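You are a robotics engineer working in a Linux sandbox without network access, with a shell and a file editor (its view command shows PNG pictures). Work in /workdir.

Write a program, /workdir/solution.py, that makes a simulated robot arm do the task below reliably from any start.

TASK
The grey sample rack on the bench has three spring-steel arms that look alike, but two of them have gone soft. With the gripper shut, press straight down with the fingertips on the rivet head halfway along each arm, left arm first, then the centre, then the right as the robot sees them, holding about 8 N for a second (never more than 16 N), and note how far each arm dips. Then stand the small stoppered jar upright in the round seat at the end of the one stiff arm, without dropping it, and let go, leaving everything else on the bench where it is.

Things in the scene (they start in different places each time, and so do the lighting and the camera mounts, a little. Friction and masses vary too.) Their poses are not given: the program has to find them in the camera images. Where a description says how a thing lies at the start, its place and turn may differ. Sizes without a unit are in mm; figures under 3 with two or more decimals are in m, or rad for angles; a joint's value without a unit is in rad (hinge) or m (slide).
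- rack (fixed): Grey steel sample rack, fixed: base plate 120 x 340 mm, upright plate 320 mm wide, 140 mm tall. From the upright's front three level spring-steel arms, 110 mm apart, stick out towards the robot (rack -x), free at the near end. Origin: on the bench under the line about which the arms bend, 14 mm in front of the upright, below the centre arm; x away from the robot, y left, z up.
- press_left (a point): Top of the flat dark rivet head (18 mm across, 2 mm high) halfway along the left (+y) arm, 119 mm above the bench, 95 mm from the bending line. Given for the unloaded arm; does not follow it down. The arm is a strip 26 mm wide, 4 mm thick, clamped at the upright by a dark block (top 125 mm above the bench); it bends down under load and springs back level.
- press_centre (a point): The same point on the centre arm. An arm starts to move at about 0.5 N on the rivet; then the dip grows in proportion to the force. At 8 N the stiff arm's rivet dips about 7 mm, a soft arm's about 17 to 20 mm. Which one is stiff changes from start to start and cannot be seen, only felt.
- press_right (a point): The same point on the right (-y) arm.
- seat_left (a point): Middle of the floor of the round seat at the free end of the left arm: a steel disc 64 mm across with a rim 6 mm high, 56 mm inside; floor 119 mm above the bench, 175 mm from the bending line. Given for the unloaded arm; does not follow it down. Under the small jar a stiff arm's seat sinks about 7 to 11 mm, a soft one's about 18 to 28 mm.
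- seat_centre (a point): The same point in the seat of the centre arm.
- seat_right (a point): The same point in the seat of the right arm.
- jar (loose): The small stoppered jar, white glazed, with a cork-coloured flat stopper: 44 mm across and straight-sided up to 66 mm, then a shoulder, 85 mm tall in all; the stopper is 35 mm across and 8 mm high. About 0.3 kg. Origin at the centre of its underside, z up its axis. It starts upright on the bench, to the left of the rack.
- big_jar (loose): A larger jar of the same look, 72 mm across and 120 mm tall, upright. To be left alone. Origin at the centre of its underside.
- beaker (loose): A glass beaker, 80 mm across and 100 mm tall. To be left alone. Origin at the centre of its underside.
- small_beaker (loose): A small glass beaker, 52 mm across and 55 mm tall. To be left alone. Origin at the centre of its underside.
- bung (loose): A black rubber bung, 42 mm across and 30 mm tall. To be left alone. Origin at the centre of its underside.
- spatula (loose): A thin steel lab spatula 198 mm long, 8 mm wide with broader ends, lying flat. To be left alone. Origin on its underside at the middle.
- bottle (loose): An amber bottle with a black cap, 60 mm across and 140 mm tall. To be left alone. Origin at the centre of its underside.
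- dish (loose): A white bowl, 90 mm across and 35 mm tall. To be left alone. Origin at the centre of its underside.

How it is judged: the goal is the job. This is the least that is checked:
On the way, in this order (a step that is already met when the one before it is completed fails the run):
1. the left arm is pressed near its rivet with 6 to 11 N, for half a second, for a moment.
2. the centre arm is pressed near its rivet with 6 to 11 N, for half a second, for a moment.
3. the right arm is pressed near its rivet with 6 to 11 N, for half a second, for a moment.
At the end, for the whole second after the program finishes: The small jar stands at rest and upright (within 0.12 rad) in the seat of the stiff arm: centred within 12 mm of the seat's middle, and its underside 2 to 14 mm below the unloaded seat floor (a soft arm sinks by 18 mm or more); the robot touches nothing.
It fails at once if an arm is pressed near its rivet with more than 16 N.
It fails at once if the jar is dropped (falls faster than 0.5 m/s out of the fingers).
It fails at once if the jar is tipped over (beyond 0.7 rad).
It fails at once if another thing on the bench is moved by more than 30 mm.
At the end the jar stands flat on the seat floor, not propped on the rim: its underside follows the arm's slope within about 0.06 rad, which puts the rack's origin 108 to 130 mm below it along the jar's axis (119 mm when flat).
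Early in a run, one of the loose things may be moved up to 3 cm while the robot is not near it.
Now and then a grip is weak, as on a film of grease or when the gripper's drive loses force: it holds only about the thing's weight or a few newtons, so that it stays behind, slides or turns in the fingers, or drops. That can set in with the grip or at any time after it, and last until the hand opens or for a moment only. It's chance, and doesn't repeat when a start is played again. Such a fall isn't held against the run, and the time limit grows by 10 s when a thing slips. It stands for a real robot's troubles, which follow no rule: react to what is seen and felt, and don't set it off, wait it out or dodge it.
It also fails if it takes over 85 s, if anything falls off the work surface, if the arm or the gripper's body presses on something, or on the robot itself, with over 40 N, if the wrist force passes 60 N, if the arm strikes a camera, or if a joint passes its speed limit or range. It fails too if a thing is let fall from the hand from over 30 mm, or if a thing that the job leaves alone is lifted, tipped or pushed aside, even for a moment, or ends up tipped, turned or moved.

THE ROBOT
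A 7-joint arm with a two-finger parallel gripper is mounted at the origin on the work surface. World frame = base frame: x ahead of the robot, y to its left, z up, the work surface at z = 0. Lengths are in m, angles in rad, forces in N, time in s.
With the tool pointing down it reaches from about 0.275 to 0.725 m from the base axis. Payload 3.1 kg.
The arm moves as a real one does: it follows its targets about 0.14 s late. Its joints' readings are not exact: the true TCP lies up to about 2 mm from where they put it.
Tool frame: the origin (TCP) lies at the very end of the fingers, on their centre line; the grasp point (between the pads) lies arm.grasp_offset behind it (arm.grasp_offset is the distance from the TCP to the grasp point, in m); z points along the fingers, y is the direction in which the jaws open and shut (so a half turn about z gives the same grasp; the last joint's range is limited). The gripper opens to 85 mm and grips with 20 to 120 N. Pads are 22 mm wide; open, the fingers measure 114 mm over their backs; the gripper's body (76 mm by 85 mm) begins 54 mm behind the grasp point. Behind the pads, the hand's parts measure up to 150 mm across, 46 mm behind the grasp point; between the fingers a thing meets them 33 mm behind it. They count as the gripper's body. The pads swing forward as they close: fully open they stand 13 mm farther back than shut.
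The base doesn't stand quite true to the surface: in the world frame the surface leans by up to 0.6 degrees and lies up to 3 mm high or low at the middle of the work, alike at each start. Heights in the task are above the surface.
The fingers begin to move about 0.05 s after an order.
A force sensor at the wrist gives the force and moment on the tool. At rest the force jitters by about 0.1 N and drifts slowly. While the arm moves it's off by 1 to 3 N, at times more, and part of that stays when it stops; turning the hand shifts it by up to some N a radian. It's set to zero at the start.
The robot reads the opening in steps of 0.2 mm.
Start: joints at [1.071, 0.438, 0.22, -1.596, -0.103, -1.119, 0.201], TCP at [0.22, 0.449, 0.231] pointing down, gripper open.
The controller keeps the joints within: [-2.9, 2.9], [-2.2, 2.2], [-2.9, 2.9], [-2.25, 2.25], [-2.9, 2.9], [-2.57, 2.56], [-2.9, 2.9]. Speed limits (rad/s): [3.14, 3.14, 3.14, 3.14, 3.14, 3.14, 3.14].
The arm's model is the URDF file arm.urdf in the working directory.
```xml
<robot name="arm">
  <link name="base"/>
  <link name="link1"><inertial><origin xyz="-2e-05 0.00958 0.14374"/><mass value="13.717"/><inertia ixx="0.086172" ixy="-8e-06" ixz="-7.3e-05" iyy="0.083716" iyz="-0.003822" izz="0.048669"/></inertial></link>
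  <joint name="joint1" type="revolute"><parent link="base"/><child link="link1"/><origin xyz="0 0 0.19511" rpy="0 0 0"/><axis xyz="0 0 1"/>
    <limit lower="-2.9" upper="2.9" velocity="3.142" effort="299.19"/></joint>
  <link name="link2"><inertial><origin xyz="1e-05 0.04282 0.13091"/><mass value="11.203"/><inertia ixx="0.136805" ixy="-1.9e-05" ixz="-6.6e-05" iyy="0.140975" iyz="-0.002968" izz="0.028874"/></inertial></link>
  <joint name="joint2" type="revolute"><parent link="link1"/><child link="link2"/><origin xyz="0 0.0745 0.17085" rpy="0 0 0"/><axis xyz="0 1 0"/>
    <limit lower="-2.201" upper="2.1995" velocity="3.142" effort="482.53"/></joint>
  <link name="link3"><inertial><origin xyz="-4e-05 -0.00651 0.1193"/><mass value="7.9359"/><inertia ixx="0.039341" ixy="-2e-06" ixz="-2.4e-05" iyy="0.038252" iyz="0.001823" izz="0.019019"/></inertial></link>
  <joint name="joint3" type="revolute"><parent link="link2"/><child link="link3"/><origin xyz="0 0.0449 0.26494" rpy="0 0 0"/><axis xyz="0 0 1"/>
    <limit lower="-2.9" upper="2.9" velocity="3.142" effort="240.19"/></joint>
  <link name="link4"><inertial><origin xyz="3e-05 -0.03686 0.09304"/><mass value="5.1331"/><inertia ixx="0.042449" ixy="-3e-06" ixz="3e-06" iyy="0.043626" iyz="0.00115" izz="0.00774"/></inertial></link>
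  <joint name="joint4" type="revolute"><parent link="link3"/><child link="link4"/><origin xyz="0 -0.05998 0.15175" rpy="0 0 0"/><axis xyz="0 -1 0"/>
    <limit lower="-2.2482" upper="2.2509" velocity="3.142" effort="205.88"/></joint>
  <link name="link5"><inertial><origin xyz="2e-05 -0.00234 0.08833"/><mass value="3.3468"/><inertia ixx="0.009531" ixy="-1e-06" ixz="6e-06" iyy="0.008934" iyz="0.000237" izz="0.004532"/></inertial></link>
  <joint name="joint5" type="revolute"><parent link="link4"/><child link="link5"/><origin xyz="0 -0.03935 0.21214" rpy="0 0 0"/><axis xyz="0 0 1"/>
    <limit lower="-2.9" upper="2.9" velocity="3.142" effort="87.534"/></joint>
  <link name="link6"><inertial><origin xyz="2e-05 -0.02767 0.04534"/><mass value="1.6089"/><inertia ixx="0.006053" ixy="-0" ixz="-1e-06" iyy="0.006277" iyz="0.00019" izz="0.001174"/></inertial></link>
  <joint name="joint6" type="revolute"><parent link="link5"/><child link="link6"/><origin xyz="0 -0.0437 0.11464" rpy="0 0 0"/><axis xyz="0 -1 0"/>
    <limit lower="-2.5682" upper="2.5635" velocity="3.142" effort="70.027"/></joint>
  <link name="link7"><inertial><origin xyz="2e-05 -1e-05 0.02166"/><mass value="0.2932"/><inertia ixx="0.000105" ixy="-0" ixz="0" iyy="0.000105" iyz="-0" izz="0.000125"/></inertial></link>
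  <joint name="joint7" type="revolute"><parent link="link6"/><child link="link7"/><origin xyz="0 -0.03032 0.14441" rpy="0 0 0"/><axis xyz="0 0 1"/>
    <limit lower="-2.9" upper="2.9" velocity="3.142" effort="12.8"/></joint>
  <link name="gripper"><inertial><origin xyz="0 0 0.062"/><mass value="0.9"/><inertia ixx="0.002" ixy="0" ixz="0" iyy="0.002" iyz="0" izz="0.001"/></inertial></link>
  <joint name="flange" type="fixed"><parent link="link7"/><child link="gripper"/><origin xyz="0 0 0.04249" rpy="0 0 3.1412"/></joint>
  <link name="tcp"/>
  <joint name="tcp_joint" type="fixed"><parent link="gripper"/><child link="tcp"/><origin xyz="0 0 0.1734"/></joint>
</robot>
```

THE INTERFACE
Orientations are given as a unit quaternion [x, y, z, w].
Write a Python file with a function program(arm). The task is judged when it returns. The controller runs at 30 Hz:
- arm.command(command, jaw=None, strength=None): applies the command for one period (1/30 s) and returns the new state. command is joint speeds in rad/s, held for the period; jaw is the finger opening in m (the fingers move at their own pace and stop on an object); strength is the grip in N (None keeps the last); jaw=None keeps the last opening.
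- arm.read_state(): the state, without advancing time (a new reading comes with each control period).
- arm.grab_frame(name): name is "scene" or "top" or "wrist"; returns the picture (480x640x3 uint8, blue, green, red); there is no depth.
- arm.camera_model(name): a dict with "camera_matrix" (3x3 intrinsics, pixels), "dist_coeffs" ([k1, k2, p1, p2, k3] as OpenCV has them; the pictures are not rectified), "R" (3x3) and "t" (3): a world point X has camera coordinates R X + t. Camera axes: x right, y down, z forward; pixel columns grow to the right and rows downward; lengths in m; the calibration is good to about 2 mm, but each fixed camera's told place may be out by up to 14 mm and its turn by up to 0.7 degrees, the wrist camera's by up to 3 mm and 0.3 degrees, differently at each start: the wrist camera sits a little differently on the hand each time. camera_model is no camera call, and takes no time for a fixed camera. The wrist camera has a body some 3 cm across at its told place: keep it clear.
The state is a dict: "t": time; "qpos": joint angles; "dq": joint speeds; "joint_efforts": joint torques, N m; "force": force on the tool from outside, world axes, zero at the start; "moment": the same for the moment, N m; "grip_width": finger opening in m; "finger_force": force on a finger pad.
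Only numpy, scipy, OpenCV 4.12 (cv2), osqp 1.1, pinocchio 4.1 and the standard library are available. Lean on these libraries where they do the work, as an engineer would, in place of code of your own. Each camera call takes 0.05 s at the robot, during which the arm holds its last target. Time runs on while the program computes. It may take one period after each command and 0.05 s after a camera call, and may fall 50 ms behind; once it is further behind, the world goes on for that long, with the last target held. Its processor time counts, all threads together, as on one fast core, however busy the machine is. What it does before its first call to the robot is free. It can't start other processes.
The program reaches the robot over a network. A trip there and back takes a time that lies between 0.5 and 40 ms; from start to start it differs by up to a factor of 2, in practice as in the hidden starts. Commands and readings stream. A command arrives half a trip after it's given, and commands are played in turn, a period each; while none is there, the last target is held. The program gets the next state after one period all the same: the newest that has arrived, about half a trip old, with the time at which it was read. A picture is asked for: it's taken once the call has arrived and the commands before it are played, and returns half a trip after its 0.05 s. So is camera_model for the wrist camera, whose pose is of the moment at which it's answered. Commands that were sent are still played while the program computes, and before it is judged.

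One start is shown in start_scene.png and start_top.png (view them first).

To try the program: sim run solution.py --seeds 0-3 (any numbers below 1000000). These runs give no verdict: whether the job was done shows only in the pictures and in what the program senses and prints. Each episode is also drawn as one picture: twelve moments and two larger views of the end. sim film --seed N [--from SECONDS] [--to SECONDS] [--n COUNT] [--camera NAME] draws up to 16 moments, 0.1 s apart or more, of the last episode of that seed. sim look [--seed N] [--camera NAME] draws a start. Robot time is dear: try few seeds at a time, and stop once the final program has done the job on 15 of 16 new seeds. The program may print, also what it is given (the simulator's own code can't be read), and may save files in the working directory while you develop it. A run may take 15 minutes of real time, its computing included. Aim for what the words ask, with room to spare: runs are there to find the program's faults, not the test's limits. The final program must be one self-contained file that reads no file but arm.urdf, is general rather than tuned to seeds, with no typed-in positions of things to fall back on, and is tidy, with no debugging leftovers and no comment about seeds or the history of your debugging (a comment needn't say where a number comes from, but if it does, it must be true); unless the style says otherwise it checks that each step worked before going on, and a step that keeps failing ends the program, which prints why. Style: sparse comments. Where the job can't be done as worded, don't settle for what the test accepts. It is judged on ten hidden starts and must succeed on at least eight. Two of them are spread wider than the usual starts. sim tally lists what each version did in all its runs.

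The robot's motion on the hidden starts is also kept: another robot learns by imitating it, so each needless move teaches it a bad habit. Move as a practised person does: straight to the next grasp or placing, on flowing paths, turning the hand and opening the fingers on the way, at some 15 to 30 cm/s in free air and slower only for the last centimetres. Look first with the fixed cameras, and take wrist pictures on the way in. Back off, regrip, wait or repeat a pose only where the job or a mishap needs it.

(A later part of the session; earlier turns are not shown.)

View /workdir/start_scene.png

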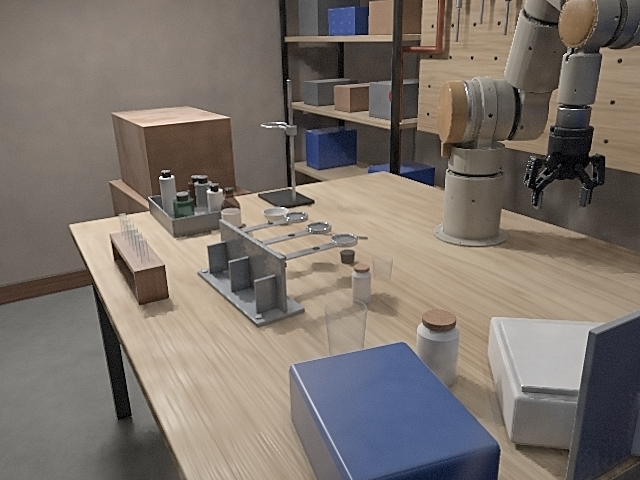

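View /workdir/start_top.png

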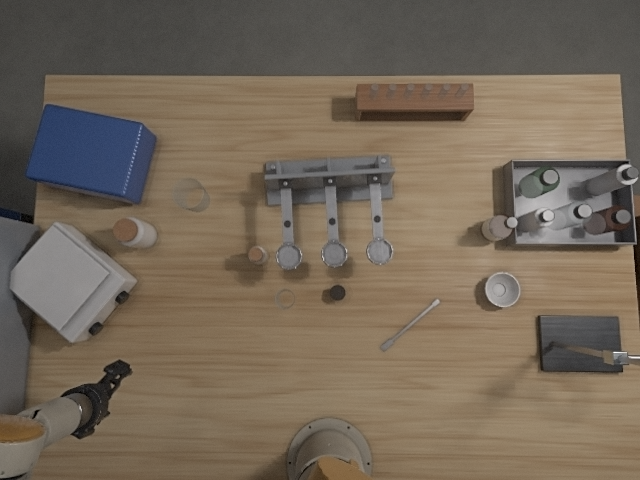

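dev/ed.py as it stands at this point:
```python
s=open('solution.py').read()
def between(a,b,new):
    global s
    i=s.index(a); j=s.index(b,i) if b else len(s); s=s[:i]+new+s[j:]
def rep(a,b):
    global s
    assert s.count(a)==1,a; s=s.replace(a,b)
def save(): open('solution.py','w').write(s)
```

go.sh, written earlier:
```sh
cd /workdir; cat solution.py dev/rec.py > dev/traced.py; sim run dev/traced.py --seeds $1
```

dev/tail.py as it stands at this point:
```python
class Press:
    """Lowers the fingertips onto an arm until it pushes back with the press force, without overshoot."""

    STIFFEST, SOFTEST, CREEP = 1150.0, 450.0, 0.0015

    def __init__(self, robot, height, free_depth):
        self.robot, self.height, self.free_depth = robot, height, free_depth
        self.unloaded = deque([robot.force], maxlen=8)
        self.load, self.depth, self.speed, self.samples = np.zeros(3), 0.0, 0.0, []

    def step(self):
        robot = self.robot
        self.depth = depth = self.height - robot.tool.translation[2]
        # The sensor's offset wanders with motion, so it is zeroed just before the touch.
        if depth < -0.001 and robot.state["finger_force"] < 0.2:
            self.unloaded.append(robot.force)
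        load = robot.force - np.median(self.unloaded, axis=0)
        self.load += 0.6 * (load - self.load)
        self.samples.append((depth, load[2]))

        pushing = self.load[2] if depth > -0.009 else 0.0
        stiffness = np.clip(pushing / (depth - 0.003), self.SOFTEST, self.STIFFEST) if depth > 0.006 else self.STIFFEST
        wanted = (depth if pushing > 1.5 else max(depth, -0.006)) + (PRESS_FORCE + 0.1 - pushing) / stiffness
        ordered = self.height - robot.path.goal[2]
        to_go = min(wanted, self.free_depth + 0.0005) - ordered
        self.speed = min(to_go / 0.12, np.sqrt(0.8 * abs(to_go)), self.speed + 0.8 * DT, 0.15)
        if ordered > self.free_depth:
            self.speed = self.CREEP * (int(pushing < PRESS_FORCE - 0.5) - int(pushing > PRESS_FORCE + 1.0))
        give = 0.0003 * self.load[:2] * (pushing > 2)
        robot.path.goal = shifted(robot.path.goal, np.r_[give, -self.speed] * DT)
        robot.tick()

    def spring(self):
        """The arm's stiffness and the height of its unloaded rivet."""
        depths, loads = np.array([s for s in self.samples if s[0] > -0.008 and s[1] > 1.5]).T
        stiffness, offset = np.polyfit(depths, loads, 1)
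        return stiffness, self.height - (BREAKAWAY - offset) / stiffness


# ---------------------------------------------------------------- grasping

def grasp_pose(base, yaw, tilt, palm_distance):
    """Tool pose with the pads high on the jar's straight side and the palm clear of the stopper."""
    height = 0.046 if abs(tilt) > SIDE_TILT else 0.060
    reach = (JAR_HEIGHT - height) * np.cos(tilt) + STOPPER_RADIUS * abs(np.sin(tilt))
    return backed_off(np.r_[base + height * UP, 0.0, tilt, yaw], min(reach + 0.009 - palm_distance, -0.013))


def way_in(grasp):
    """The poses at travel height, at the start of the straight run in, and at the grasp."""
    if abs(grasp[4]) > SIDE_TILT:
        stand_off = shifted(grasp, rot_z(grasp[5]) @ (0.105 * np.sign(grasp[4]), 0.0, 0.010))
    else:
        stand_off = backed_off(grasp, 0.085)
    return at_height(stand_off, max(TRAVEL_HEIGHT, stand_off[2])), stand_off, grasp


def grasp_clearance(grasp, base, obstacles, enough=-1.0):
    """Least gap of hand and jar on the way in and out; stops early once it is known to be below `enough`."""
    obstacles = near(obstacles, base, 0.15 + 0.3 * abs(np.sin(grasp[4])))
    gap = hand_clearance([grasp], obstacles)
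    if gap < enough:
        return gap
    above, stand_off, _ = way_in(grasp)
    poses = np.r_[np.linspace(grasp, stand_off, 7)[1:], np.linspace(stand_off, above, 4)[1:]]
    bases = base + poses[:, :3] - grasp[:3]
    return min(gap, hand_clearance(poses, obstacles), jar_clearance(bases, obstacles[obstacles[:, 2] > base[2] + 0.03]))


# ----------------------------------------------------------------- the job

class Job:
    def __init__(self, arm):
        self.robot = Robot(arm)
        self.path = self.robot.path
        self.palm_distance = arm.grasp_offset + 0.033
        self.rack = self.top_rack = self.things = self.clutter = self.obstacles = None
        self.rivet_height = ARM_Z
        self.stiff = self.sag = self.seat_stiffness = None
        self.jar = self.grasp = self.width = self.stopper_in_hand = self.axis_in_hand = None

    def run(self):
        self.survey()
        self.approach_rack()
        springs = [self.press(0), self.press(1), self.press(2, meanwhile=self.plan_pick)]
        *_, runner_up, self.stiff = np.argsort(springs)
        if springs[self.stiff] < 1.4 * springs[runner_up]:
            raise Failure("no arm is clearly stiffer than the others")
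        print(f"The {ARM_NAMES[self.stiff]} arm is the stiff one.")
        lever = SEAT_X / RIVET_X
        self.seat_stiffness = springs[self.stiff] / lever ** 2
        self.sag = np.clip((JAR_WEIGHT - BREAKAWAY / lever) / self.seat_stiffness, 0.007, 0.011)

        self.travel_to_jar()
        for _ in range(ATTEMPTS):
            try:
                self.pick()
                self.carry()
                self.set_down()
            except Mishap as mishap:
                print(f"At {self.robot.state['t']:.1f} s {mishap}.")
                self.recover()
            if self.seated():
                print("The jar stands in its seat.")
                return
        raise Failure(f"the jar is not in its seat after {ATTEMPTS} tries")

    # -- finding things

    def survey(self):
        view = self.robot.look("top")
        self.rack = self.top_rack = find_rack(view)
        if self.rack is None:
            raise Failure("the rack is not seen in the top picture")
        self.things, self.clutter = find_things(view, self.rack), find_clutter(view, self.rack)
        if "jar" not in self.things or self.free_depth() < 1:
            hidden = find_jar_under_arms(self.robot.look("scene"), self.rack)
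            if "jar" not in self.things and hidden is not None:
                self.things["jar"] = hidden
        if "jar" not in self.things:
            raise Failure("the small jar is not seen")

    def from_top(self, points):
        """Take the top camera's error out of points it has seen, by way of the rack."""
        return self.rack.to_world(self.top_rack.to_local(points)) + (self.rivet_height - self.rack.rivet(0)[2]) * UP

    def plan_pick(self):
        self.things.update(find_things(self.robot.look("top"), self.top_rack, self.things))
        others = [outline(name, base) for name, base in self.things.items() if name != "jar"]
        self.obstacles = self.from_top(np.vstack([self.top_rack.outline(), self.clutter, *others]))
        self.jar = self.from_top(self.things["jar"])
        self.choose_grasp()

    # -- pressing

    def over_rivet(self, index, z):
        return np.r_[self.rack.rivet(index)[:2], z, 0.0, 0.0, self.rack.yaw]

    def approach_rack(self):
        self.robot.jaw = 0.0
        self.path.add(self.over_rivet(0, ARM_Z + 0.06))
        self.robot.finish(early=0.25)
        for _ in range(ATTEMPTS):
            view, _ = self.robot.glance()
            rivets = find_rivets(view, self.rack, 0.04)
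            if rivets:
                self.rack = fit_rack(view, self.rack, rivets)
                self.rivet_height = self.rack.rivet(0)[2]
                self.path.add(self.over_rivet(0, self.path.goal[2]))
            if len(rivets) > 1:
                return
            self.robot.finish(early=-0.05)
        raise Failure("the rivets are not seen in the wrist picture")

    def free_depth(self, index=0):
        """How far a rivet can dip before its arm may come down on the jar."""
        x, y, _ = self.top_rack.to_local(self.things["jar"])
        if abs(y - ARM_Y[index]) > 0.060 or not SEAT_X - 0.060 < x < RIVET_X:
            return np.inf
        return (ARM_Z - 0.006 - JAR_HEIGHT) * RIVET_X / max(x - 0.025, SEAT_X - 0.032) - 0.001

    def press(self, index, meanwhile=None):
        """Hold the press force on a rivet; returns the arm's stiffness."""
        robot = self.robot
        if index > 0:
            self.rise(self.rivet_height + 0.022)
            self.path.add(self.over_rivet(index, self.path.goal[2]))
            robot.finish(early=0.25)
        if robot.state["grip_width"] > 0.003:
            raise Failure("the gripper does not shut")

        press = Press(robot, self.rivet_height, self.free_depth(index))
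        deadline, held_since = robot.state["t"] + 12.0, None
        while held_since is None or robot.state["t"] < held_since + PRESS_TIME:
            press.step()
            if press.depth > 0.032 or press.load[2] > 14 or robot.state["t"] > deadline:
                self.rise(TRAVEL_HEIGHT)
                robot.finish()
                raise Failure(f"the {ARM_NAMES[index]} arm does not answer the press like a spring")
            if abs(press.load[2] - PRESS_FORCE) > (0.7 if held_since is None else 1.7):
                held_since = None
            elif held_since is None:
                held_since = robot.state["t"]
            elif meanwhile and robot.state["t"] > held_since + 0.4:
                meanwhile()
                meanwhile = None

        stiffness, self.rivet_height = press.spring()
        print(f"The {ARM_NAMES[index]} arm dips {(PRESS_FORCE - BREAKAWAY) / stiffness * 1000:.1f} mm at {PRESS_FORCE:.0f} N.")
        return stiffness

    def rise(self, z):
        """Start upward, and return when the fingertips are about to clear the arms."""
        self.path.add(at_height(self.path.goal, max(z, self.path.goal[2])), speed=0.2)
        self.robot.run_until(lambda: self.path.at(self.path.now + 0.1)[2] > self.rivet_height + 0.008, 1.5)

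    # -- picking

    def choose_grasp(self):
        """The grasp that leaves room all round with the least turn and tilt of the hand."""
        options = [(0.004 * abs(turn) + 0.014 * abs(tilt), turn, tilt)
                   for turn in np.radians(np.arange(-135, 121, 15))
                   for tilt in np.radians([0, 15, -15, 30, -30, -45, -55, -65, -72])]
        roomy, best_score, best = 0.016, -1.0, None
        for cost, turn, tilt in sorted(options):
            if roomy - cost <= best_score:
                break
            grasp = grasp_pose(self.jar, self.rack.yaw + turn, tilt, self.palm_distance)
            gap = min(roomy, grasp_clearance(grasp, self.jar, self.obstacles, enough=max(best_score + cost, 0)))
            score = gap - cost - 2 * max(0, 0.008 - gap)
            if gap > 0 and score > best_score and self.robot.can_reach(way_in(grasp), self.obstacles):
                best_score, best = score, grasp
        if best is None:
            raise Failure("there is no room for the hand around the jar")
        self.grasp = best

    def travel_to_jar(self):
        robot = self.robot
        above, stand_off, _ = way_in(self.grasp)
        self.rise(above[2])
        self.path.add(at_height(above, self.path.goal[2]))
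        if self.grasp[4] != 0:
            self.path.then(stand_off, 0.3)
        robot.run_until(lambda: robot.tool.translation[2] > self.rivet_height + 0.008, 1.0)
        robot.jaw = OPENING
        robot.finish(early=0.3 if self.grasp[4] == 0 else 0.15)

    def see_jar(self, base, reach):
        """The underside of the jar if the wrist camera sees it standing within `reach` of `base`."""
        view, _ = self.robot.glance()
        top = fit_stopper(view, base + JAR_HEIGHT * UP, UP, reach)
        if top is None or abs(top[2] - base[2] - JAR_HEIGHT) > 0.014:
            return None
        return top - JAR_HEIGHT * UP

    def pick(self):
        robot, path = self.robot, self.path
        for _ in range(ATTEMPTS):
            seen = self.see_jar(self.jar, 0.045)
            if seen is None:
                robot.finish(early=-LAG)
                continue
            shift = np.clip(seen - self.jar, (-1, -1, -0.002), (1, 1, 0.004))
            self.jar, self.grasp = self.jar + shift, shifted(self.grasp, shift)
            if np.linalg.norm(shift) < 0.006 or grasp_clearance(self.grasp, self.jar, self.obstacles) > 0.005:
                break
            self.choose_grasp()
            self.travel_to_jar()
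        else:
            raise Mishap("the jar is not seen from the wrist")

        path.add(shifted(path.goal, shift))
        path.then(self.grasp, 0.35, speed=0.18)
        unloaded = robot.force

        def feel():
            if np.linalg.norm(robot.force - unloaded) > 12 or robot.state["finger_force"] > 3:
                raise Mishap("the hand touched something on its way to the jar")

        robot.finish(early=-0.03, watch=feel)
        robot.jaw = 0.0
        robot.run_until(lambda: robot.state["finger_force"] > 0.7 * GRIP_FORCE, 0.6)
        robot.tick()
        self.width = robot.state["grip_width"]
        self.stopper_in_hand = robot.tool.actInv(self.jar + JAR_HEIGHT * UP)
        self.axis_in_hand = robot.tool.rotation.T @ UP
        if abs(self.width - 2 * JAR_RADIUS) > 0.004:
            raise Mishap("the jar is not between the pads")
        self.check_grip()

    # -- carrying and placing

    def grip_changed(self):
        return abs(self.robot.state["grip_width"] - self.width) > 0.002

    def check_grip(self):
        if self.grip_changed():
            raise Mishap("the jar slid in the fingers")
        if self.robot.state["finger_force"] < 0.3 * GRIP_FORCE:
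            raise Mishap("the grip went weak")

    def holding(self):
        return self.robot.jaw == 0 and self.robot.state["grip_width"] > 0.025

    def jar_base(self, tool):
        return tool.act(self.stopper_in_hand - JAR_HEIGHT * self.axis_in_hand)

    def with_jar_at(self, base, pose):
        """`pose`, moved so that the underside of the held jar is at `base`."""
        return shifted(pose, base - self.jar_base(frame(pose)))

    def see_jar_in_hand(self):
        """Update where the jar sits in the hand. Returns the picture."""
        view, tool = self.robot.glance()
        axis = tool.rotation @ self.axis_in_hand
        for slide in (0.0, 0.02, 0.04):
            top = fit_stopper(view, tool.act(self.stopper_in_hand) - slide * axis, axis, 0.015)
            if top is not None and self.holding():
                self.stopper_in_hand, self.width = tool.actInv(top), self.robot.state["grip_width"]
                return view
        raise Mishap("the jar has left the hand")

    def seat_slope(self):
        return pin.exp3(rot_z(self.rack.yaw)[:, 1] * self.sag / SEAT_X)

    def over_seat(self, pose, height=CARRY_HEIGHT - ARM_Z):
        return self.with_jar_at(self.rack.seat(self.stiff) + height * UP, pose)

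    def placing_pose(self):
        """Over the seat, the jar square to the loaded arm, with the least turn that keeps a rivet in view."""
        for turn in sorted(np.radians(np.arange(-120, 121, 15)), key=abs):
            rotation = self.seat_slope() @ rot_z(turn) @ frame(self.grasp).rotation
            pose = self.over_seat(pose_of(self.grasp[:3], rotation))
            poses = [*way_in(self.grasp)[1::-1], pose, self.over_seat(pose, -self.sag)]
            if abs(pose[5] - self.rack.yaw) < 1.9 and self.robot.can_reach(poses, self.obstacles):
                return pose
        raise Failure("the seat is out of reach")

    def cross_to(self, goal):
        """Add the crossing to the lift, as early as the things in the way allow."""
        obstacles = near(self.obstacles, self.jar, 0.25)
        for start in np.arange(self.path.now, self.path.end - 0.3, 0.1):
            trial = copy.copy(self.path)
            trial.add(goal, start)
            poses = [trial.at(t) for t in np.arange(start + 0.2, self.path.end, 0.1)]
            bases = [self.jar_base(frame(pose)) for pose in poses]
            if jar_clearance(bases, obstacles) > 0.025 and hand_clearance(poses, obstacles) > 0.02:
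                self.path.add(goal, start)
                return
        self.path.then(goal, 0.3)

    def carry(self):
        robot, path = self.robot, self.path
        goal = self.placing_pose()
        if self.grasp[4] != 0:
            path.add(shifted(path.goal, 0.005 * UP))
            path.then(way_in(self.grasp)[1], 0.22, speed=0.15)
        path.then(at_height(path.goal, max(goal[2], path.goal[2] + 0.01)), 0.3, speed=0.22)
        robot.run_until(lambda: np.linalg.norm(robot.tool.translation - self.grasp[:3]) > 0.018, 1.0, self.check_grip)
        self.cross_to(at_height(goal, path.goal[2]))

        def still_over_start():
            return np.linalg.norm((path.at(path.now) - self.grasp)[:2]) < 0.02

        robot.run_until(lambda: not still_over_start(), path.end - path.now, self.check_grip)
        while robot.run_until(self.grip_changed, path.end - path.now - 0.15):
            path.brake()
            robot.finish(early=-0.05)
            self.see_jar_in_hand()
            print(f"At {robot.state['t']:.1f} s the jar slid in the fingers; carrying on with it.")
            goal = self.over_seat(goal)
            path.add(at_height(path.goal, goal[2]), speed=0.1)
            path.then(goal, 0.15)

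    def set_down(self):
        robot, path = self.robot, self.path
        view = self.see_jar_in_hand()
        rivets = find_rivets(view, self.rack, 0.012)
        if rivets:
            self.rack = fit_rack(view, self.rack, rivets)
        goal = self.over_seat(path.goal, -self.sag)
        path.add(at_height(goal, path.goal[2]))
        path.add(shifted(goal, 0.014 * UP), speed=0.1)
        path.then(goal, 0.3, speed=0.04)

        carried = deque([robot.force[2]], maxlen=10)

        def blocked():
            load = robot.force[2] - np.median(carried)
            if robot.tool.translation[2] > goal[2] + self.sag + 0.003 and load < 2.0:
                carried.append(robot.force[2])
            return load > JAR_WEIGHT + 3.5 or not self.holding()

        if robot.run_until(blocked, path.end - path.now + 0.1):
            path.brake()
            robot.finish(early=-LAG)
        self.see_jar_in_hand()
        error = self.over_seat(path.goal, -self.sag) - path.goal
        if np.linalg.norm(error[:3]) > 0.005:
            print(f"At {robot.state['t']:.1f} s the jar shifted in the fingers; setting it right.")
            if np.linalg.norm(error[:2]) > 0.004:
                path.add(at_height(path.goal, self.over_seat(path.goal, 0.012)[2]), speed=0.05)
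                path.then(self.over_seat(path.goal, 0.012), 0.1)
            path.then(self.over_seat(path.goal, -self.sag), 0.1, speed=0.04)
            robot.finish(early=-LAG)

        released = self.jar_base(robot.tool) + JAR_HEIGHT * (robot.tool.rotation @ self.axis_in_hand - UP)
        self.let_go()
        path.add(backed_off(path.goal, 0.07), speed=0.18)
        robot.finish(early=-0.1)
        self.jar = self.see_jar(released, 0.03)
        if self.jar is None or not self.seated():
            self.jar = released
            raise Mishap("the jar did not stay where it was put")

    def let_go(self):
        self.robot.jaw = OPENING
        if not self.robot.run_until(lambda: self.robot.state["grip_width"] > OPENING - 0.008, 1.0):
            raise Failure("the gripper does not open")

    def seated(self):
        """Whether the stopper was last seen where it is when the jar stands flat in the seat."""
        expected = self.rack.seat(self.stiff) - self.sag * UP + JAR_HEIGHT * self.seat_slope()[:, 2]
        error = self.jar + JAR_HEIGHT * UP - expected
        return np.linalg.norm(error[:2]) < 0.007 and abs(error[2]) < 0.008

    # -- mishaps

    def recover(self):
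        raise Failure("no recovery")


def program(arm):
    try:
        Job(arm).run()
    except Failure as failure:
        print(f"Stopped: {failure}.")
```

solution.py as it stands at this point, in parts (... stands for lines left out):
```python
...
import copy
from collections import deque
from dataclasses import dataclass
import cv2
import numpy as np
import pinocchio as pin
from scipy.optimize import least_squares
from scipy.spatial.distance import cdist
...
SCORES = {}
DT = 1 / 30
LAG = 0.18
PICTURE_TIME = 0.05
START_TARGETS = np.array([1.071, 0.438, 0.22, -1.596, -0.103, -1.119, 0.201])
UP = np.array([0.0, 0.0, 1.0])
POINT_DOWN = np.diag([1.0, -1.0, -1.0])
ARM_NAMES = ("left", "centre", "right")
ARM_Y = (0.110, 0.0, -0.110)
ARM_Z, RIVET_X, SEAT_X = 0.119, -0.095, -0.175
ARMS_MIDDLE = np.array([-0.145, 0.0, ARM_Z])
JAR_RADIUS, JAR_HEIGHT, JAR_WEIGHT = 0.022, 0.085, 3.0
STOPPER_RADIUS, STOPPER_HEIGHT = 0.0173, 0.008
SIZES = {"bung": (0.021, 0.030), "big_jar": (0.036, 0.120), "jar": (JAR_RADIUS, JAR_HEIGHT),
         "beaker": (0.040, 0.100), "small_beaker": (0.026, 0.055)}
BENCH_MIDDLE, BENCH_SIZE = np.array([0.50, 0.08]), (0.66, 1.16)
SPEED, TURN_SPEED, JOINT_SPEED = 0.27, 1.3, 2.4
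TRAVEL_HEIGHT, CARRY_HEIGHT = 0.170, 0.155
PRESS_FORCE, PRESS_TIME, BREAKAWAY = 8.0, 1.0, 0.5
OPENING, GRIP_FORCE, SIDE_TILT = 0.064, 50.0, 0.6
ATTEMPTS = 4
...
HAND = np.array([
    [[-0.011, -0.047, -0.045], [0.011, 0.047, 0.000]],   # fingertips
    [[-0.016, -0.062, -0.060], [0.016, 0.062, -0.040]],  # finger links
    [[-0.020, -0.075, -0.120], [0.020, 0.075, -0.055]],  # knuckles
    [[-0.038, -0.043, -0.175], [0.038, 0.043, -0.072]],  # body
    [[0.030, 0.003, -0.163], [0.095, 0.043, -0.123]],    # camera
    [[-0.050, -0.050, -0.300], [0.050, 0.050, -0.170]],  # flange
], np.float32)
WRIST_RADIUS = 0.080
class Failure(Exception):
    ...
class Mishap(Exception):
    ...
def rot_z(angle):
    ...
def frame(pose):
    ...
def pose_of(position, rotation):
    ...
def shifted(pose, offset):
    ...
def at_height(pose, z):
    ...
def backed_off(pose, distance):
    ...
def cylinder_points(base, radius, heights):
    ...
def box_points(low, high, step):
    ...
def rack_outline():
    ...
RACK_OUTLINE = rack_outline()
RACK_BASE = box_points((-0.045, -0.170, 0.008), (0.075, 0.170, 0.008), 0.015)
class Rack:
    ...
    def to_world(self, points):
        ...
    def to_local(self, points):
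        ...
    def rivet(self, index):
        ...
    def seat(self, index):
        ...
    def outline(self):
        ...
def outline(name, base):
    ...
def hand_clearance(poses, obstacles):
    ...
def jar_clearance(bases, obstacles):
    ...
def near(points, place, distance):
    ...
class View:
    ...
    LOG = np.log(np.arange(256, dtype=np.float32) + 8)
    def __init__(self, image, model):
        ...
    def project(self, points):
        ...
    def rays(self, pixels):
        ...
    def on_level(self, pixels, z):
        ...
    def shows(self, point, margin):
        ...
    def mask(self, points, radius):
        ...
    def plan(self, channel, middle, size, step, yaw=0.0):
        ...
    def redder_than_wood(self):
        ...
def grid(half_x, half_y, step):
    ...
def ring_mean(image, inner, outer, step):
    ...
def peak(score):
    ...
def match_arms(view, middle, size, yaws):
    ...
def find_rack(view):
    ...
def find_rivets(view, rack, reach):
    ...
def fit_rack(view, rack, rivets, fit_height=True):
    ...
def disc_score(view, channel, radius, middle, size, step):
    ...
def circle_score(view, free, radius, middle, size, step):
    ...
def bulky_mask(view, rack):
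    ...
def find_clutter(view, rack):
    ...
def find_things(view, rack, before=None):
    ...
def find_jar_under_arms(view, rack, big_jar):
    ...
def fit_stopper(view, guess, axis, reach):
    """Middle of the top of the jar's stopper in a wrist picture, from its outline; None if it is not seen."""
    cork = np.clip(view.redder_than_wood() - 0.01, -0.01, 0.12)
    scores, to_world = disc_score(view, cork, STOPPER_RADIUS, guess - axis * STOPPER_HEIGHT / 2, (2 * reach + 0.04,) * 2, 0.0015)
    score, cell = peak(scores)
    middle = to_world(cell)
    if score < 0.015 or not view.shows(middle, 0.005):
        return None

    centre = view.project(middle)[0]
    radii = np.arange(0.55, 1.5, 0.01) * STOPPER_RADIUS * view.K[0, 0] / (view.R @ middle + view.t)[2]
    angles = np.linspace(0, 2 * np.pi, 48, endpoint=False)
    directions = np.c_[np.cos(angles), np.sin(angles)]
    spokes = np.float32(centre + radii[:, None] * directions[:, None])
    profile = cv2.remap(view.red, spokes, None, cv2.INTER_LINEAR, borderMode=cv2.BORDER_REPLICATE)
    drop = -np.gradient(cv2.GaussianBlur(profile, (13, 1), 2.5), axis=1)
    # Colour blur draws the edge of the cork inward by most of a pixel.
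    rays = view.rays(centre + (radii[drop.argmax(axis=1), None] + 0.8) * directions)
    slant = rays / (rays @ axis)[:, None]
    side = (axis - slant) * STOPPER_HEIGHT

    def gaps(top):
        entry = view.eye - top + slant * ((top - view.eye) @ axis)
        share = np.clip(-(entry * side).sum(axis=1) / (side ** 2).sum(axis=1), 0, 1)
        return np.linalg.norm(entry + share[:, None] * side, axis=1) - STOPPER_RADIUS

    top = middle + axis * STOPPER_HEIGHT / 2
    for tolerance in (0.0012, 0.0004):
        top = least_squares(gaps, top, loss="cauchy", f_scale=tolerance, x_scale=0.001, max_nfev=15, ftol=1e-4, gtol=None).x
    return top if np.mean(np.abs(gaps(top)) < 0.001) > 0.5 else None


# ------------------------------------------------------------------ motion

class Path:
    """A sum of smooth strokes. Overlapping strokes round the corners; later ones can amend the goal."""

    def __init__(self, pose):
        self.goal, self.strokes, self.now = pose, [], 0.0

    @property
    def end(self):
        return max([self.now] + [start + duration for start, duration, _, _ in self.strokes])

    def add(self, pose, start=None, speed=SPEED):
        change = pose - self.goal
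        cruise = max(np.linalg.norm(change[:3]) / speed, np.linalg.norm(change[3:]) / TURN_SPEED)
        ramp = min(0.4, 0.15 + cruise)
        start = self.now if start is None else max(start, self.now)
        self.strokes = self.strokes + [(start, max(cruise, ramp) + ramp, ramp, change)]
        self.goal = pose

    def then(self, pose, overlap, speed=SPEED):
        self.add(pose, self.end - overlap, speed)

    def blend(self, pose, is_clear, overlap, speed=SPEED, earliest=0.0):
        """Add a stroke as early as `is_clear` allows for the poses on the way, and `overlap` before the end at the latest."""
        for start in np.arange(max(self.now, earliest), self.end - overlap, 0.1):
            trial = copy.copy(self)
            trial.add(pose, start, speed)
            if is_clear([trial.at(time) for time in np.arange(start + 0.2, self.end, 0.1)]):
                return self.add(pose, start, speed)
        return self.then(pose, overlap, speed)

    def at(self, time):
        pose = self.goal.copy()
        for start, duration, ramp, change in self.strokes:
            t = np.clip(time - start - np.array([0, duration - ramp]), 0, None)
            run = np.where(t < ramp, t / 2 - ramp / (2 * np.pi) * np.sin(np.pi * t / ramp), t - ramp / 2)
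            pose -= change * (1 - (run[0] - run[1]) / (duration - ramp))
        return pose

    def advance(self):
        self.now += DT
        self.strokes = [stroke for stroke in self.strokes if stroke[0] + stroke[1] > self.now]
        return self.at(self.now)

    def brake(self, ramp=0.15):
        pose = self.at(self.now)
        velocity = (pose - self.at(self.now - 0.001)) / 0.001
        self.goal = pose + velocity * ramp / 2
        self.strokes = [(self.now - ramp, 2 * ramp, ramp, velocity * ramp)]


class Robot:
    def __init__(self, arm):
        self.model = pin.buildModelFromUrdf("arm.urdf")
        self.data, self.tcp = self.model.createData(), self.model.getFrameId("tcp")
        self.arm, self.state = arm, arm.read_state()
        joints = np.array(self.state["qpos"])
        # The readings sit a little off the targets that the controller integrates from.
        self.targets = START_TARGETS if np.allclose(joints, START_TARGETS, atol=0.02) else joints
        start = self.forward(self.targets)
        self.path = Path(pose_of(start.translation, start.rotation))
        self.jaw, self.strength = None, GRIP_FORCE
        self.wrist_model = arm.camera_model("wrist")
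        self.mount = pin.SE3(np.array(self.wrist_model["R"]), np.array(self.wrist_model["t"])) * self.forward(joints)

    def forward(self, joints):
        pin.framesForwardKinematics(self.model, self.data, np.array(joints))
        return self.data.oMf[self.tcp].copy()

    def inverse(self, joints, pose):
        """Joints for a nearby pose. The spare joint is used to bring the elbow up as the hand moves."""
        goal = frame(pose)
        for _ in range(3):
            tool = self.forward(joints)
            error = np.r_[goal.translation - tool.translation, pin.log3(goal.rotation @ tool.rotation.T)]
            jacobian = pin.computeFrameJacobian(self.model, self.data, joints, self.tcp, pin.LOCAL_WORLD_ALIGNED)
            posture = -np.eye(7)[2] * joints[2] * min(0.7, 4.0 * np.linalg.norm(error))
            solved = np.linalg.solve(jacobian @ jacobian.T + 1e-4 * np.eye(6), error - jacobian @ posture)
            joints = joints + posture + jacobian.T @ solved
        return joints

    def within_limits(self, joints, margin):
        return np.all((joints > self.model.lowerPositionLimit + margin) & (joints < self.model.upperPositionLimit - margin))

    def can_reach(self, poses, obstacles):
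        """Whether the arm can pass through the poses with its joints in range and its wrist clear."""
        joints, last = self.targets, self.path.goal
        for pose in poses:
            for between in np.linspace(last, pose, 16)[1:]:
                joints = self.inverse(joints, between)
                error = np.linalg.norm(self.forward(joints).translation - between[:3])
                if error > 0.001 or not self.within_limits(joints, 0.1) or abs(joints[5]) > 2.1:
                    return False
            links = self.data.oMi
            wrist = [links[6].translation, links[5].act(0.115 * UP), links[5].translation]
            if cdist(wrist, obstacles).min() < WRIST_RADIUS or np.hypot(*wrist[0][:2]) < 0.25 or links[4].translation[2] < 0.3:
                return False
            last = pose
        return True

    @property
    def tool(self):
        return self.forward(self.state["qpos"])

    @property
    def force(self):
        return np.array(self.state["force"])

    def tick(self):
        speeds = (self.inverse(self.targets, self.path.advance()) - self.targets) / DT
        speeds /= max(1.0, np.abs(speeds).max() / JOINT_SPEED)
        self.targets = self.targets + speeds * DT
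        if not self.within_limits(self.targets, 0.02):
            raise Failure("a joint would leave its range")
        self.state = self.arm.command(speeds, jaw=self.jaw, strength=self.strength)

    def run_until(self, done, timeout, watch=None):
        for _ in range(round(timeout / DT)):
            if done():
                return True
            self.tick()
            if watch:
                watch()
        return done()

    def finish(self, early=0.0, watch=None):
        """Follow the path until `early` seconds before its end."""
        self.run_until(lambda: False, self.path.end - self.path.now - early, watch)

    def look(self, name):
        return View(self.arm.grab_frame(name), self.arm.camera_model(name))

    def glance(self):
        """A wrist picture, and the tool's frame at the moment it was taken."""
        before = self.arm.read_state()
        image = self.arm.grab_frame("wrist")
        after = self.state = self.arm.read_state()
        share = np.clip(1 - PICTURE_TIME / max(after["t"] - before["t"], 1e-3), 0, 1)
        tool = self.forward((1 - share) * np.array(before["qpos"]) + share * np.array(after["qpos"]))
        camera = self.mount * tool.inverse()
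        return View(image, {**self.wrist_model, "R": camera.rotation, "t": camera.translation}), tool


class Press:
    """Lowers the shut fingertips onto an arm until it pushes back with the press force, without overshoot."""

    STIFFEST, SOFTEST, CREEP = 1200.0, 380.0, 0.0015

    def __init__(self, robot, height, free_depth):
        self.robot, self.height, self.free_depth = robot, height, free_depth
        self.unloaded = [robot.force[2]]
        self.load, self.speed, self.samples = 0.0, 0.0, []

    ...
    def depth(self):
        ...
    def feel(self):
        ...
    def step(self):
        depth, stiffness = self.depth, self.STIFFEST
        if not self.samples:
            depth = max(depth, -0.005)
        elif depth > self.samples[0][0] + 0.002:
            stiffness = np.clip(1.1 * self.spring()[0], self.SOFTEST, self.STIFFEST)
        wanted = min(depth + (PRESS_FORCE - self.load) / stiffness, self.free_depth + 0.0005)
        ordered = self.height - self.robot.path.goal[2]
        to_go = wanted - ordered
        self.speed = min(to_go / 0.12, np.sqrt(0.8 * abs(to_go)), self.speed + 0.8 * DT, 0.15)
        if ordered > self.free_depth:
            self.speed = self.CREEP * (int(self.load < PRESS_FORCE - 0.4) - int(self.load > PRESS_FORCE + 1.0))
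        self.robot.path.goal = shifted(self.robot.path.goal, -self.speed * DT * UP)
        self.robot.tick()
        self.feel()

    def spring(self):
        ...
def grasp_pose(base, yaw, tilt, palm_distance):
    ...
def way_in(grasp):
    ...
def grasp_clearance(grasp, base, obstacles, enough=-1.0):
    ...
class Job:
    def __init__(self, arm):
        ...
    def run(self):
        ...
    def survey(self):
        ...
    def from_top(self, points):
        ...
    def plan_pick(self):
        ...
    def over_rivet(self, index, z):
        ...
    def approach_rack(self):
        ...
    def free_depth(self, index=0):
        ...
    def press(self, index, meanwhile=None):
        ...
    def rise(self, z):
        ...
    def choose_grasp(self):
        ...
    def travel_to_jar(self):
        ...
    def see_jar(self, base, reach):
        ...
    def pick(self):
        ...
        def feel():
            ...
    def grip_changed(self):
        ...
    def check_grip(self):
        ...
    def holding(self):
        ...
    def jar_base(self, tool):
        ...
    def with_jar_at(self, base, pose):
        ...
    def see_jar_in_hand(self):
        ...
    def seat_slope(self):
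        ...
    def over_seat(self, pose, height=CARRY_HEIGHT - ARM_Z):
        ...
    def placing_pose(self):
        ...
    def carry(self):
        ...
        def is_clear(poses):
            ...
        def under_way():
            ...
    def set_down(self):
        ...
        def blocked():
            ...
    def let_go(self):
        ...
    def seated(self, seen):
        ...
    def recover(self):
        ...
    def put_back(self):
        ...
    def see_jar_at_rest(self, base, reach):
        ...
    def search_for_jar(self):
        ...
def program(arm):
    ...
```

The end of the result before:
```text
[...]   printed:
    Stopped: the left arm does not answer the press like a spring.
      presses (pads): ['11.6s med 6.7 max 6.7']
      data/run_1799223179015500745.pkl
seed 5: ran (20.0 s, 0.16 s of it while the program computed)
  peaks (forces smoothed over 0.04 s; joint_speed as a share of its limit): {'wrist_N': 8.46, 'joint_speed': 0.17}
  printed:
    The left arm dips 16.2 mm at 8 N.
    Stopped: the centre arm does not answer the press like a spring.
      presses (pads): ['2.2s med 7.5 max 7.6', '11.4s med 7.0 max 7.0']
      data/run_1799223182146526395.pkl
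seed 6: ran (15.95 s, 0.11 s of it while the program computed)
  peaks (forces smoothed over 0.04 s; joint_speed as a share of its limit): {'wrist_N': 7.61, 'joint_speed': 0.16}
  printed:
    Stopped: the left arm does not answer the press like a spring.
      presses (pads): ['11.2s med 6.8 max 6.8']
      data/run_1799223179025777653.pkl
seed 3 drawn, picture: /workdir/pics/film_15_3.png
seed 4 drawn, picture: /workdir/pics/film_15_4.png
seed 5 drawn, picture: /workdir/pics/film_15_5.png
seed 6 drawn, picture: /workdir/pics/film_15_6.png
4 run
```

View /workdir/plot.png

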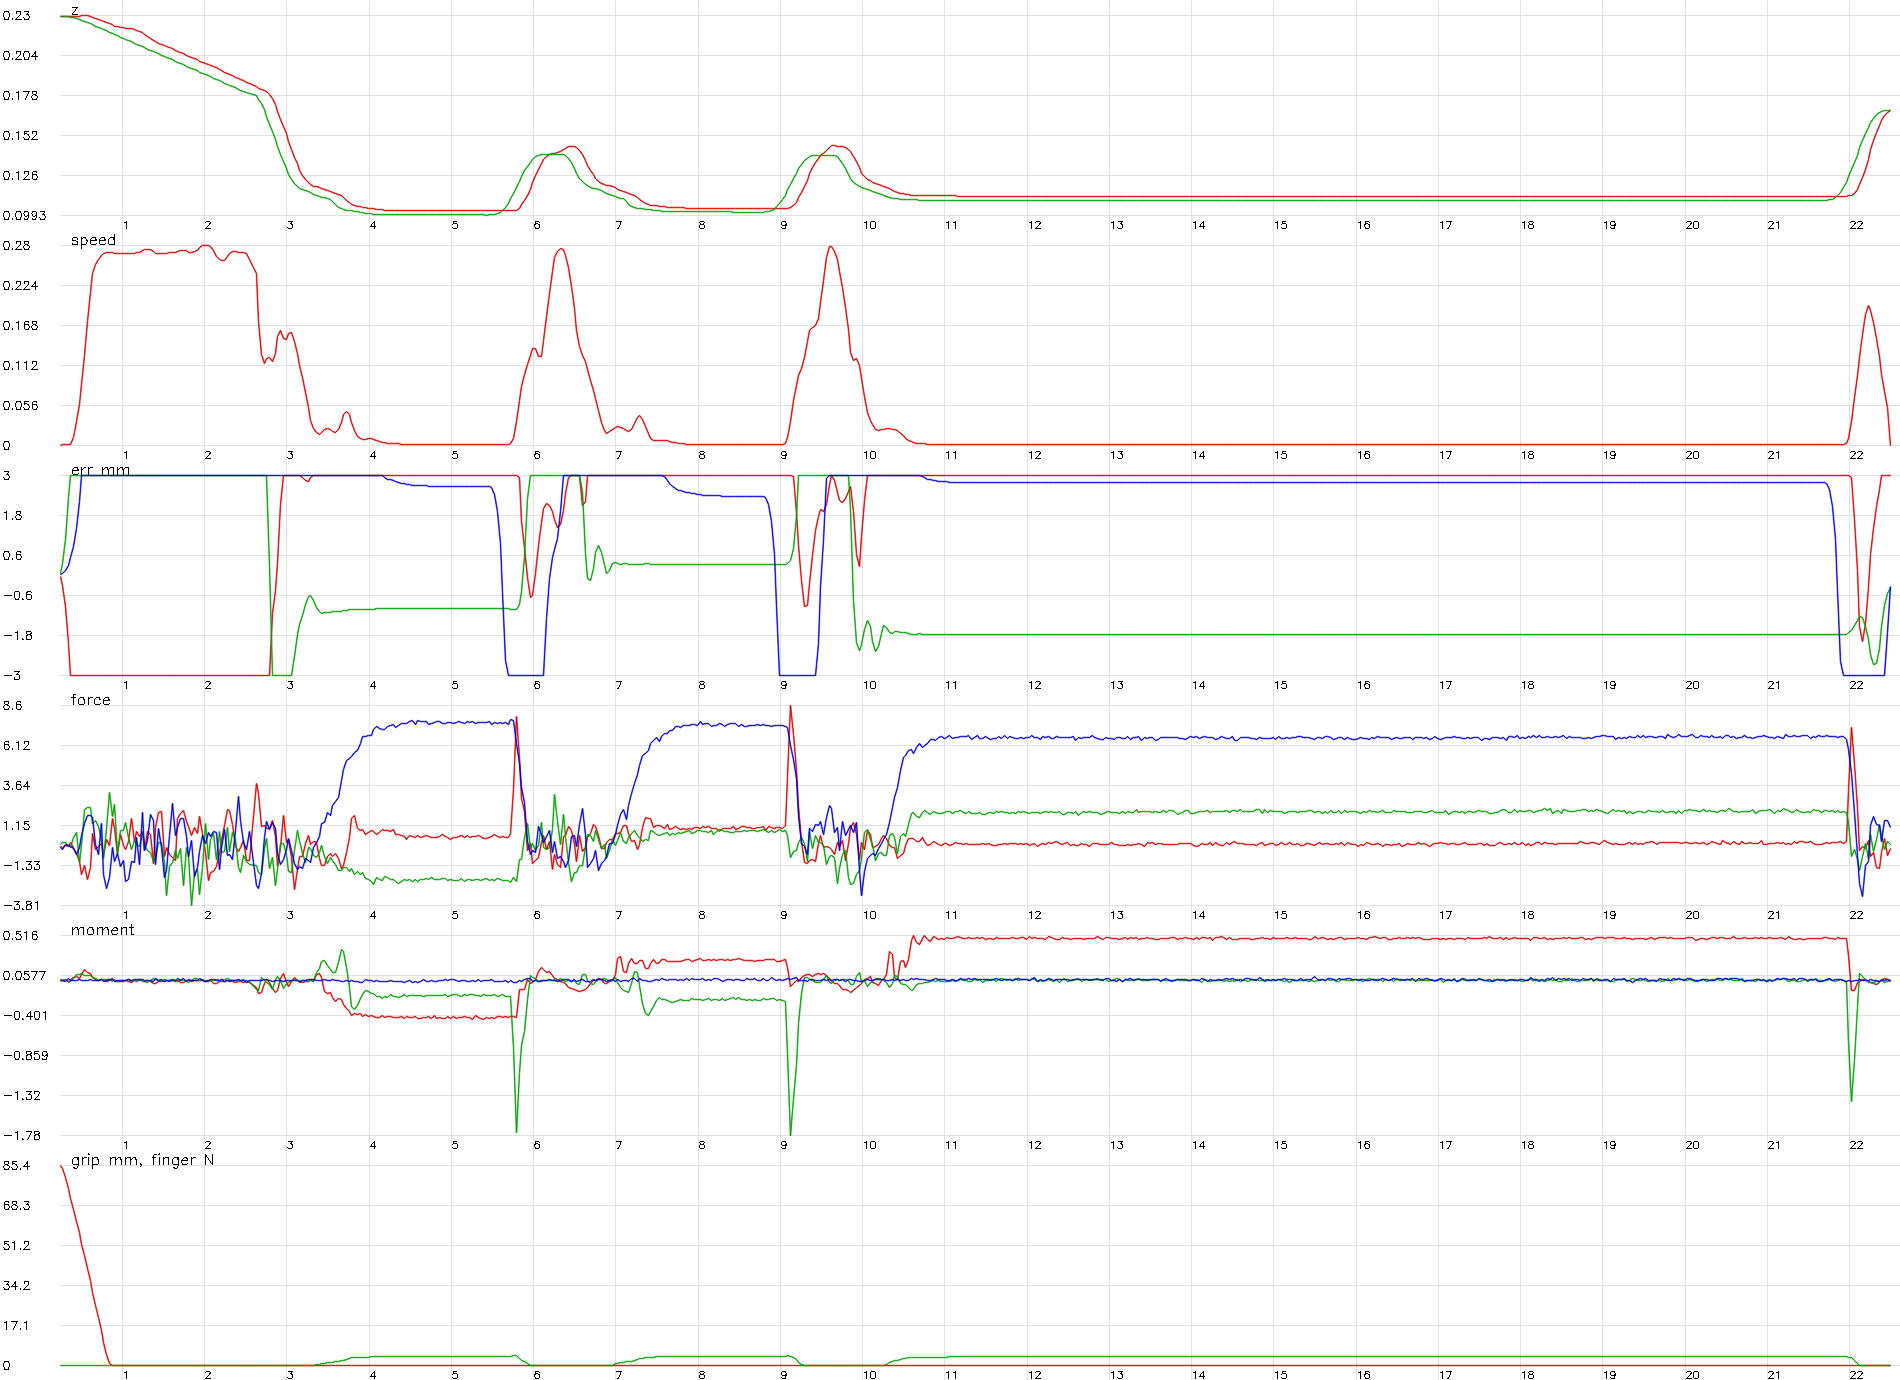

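```bash
cd /workdir; cat > dev/e6.py <<'E'
from ed import *
between('''        depth, stiffness = self.depth, self.STIFFEST''','''        to_go = wanted - ordered''','''        ordered = self.height - self.robot.path.goal[2]
        self.orders.append(ordered)
        # The load felt now answers the depth that was ordered a lag ago.
        felt, stiffness = self.orders[0], self.STIFFEST
        if not self.samples:
            felt = max(felt, -0.005)
        elif self.depth > self.samples[0][0] + 0.002:
            stiffness = np.clip(1.2 * self.spring()[0], self.SOFTEST, self.STIFFEST)
        wanted = min(felt + (PRESS_FORCE - self.load) / stiffness, self.free_depth + 0.0005)
''')
rep("        self.unloaded = [robot.force[2]]\n","        self.unloaded, self.orders = [robot.force[2]], deque(maxlen=round(LAG / DT) + 1)\n")
rep("1200.0, 380.0, 0.0015","1150.0, 450.0, 0.0015")
rep("to_go / 0.12","to_go / 0.09")
save()
E
PYTHONPATH=dev python dev/e6.py; bash dev/go.sh 3-4; python dev/show.py
```

View /workdir/plot.png

```text
seed 3: ran (21.54 s, 0.27 s of it while the program computed)
  peaks (forces smoothed over 0.04 s; joint_speed as a share of its limit): {'wrist_N': 9.81, 'joint_speed': 0.2}
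  printed:
    The left arm dips 17.6 mm at 8 N.
    The centre arm dips 16.0 mm at 8 N.
      [10.8] grasp yaw 30 tilt 23 gap 9
    The right arm dips 7.0 mm at 8 N.
    The right arm is the stiff one.
      [13.9] see_jar [7.3 2.6 4.4] in rack [-239.1  319.6    6.4]
      [17.6] in hand [-10.5  -0.1 -33.2] Fz -3.1
      [19.1] in hand [-10.8  -0.2 -32.9] Fz 0.6
      [20.2] see_jar [-2.4 -0.5 -0.4] in rack [-181.9 -110.9  110.2]
      [20.2] seat error [-2.6 -1.   0. ] sag 8.7
    The jar stands in its seat.
      presses (pads): ['1.8s med 7.9 max 8.2', '1.8s med 7.9 max 8.2', '1.7s med 7.9 max 8.0']
      data/run_1799223218308252390.pkl
seed 4: ran (19.45 s, 0.14 s of it while the program computed)
  peaks (forces smoothed over 0.04 s; joint_speed as a share of its limit): {'wrist_N': 9.98, 'joint_speed': 0.24}
  printed:
    The left arm dips 8.3 mm at 8 N.
    The centre arm dips 15.5 mm at 8 N.
      [10.2] grasp yaw 0 tilt 0 gap 52
    The right arm dips 17.3 mm at 8 N.
    The left arm is the stiff one.
      [12.6] see_jar [ 2.9  2.4 -0.5] in rack [ -0.5 288.6   7.5]
      [15.5] in hand [  0.   -0.8 -39.5] Fz -2.8
      [17.0] in hand [ -0.3  -0.9 -39.1] Fz 2.0
      [18.1] see_jar [ 0.1 -0.   5. ] in rack [-179.8  110.   113.5]
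      [18.1] seat error [ 0.2 -0.   4.9] sag 10.3
    The jar stands in its seat.
      presses (pads): ['1.8s med 7.9 max 8.0', '1.7s med 7.9 max 8.1', '1.7s med 7.9 max 8.1']
      data/run_1799223216707504305.pkl
seed 3 drawn, picture: /workdir/pics/film_17_3.png
seed 4 drawn, picture: /workdir/pics/film_17_4.png
2 run
```

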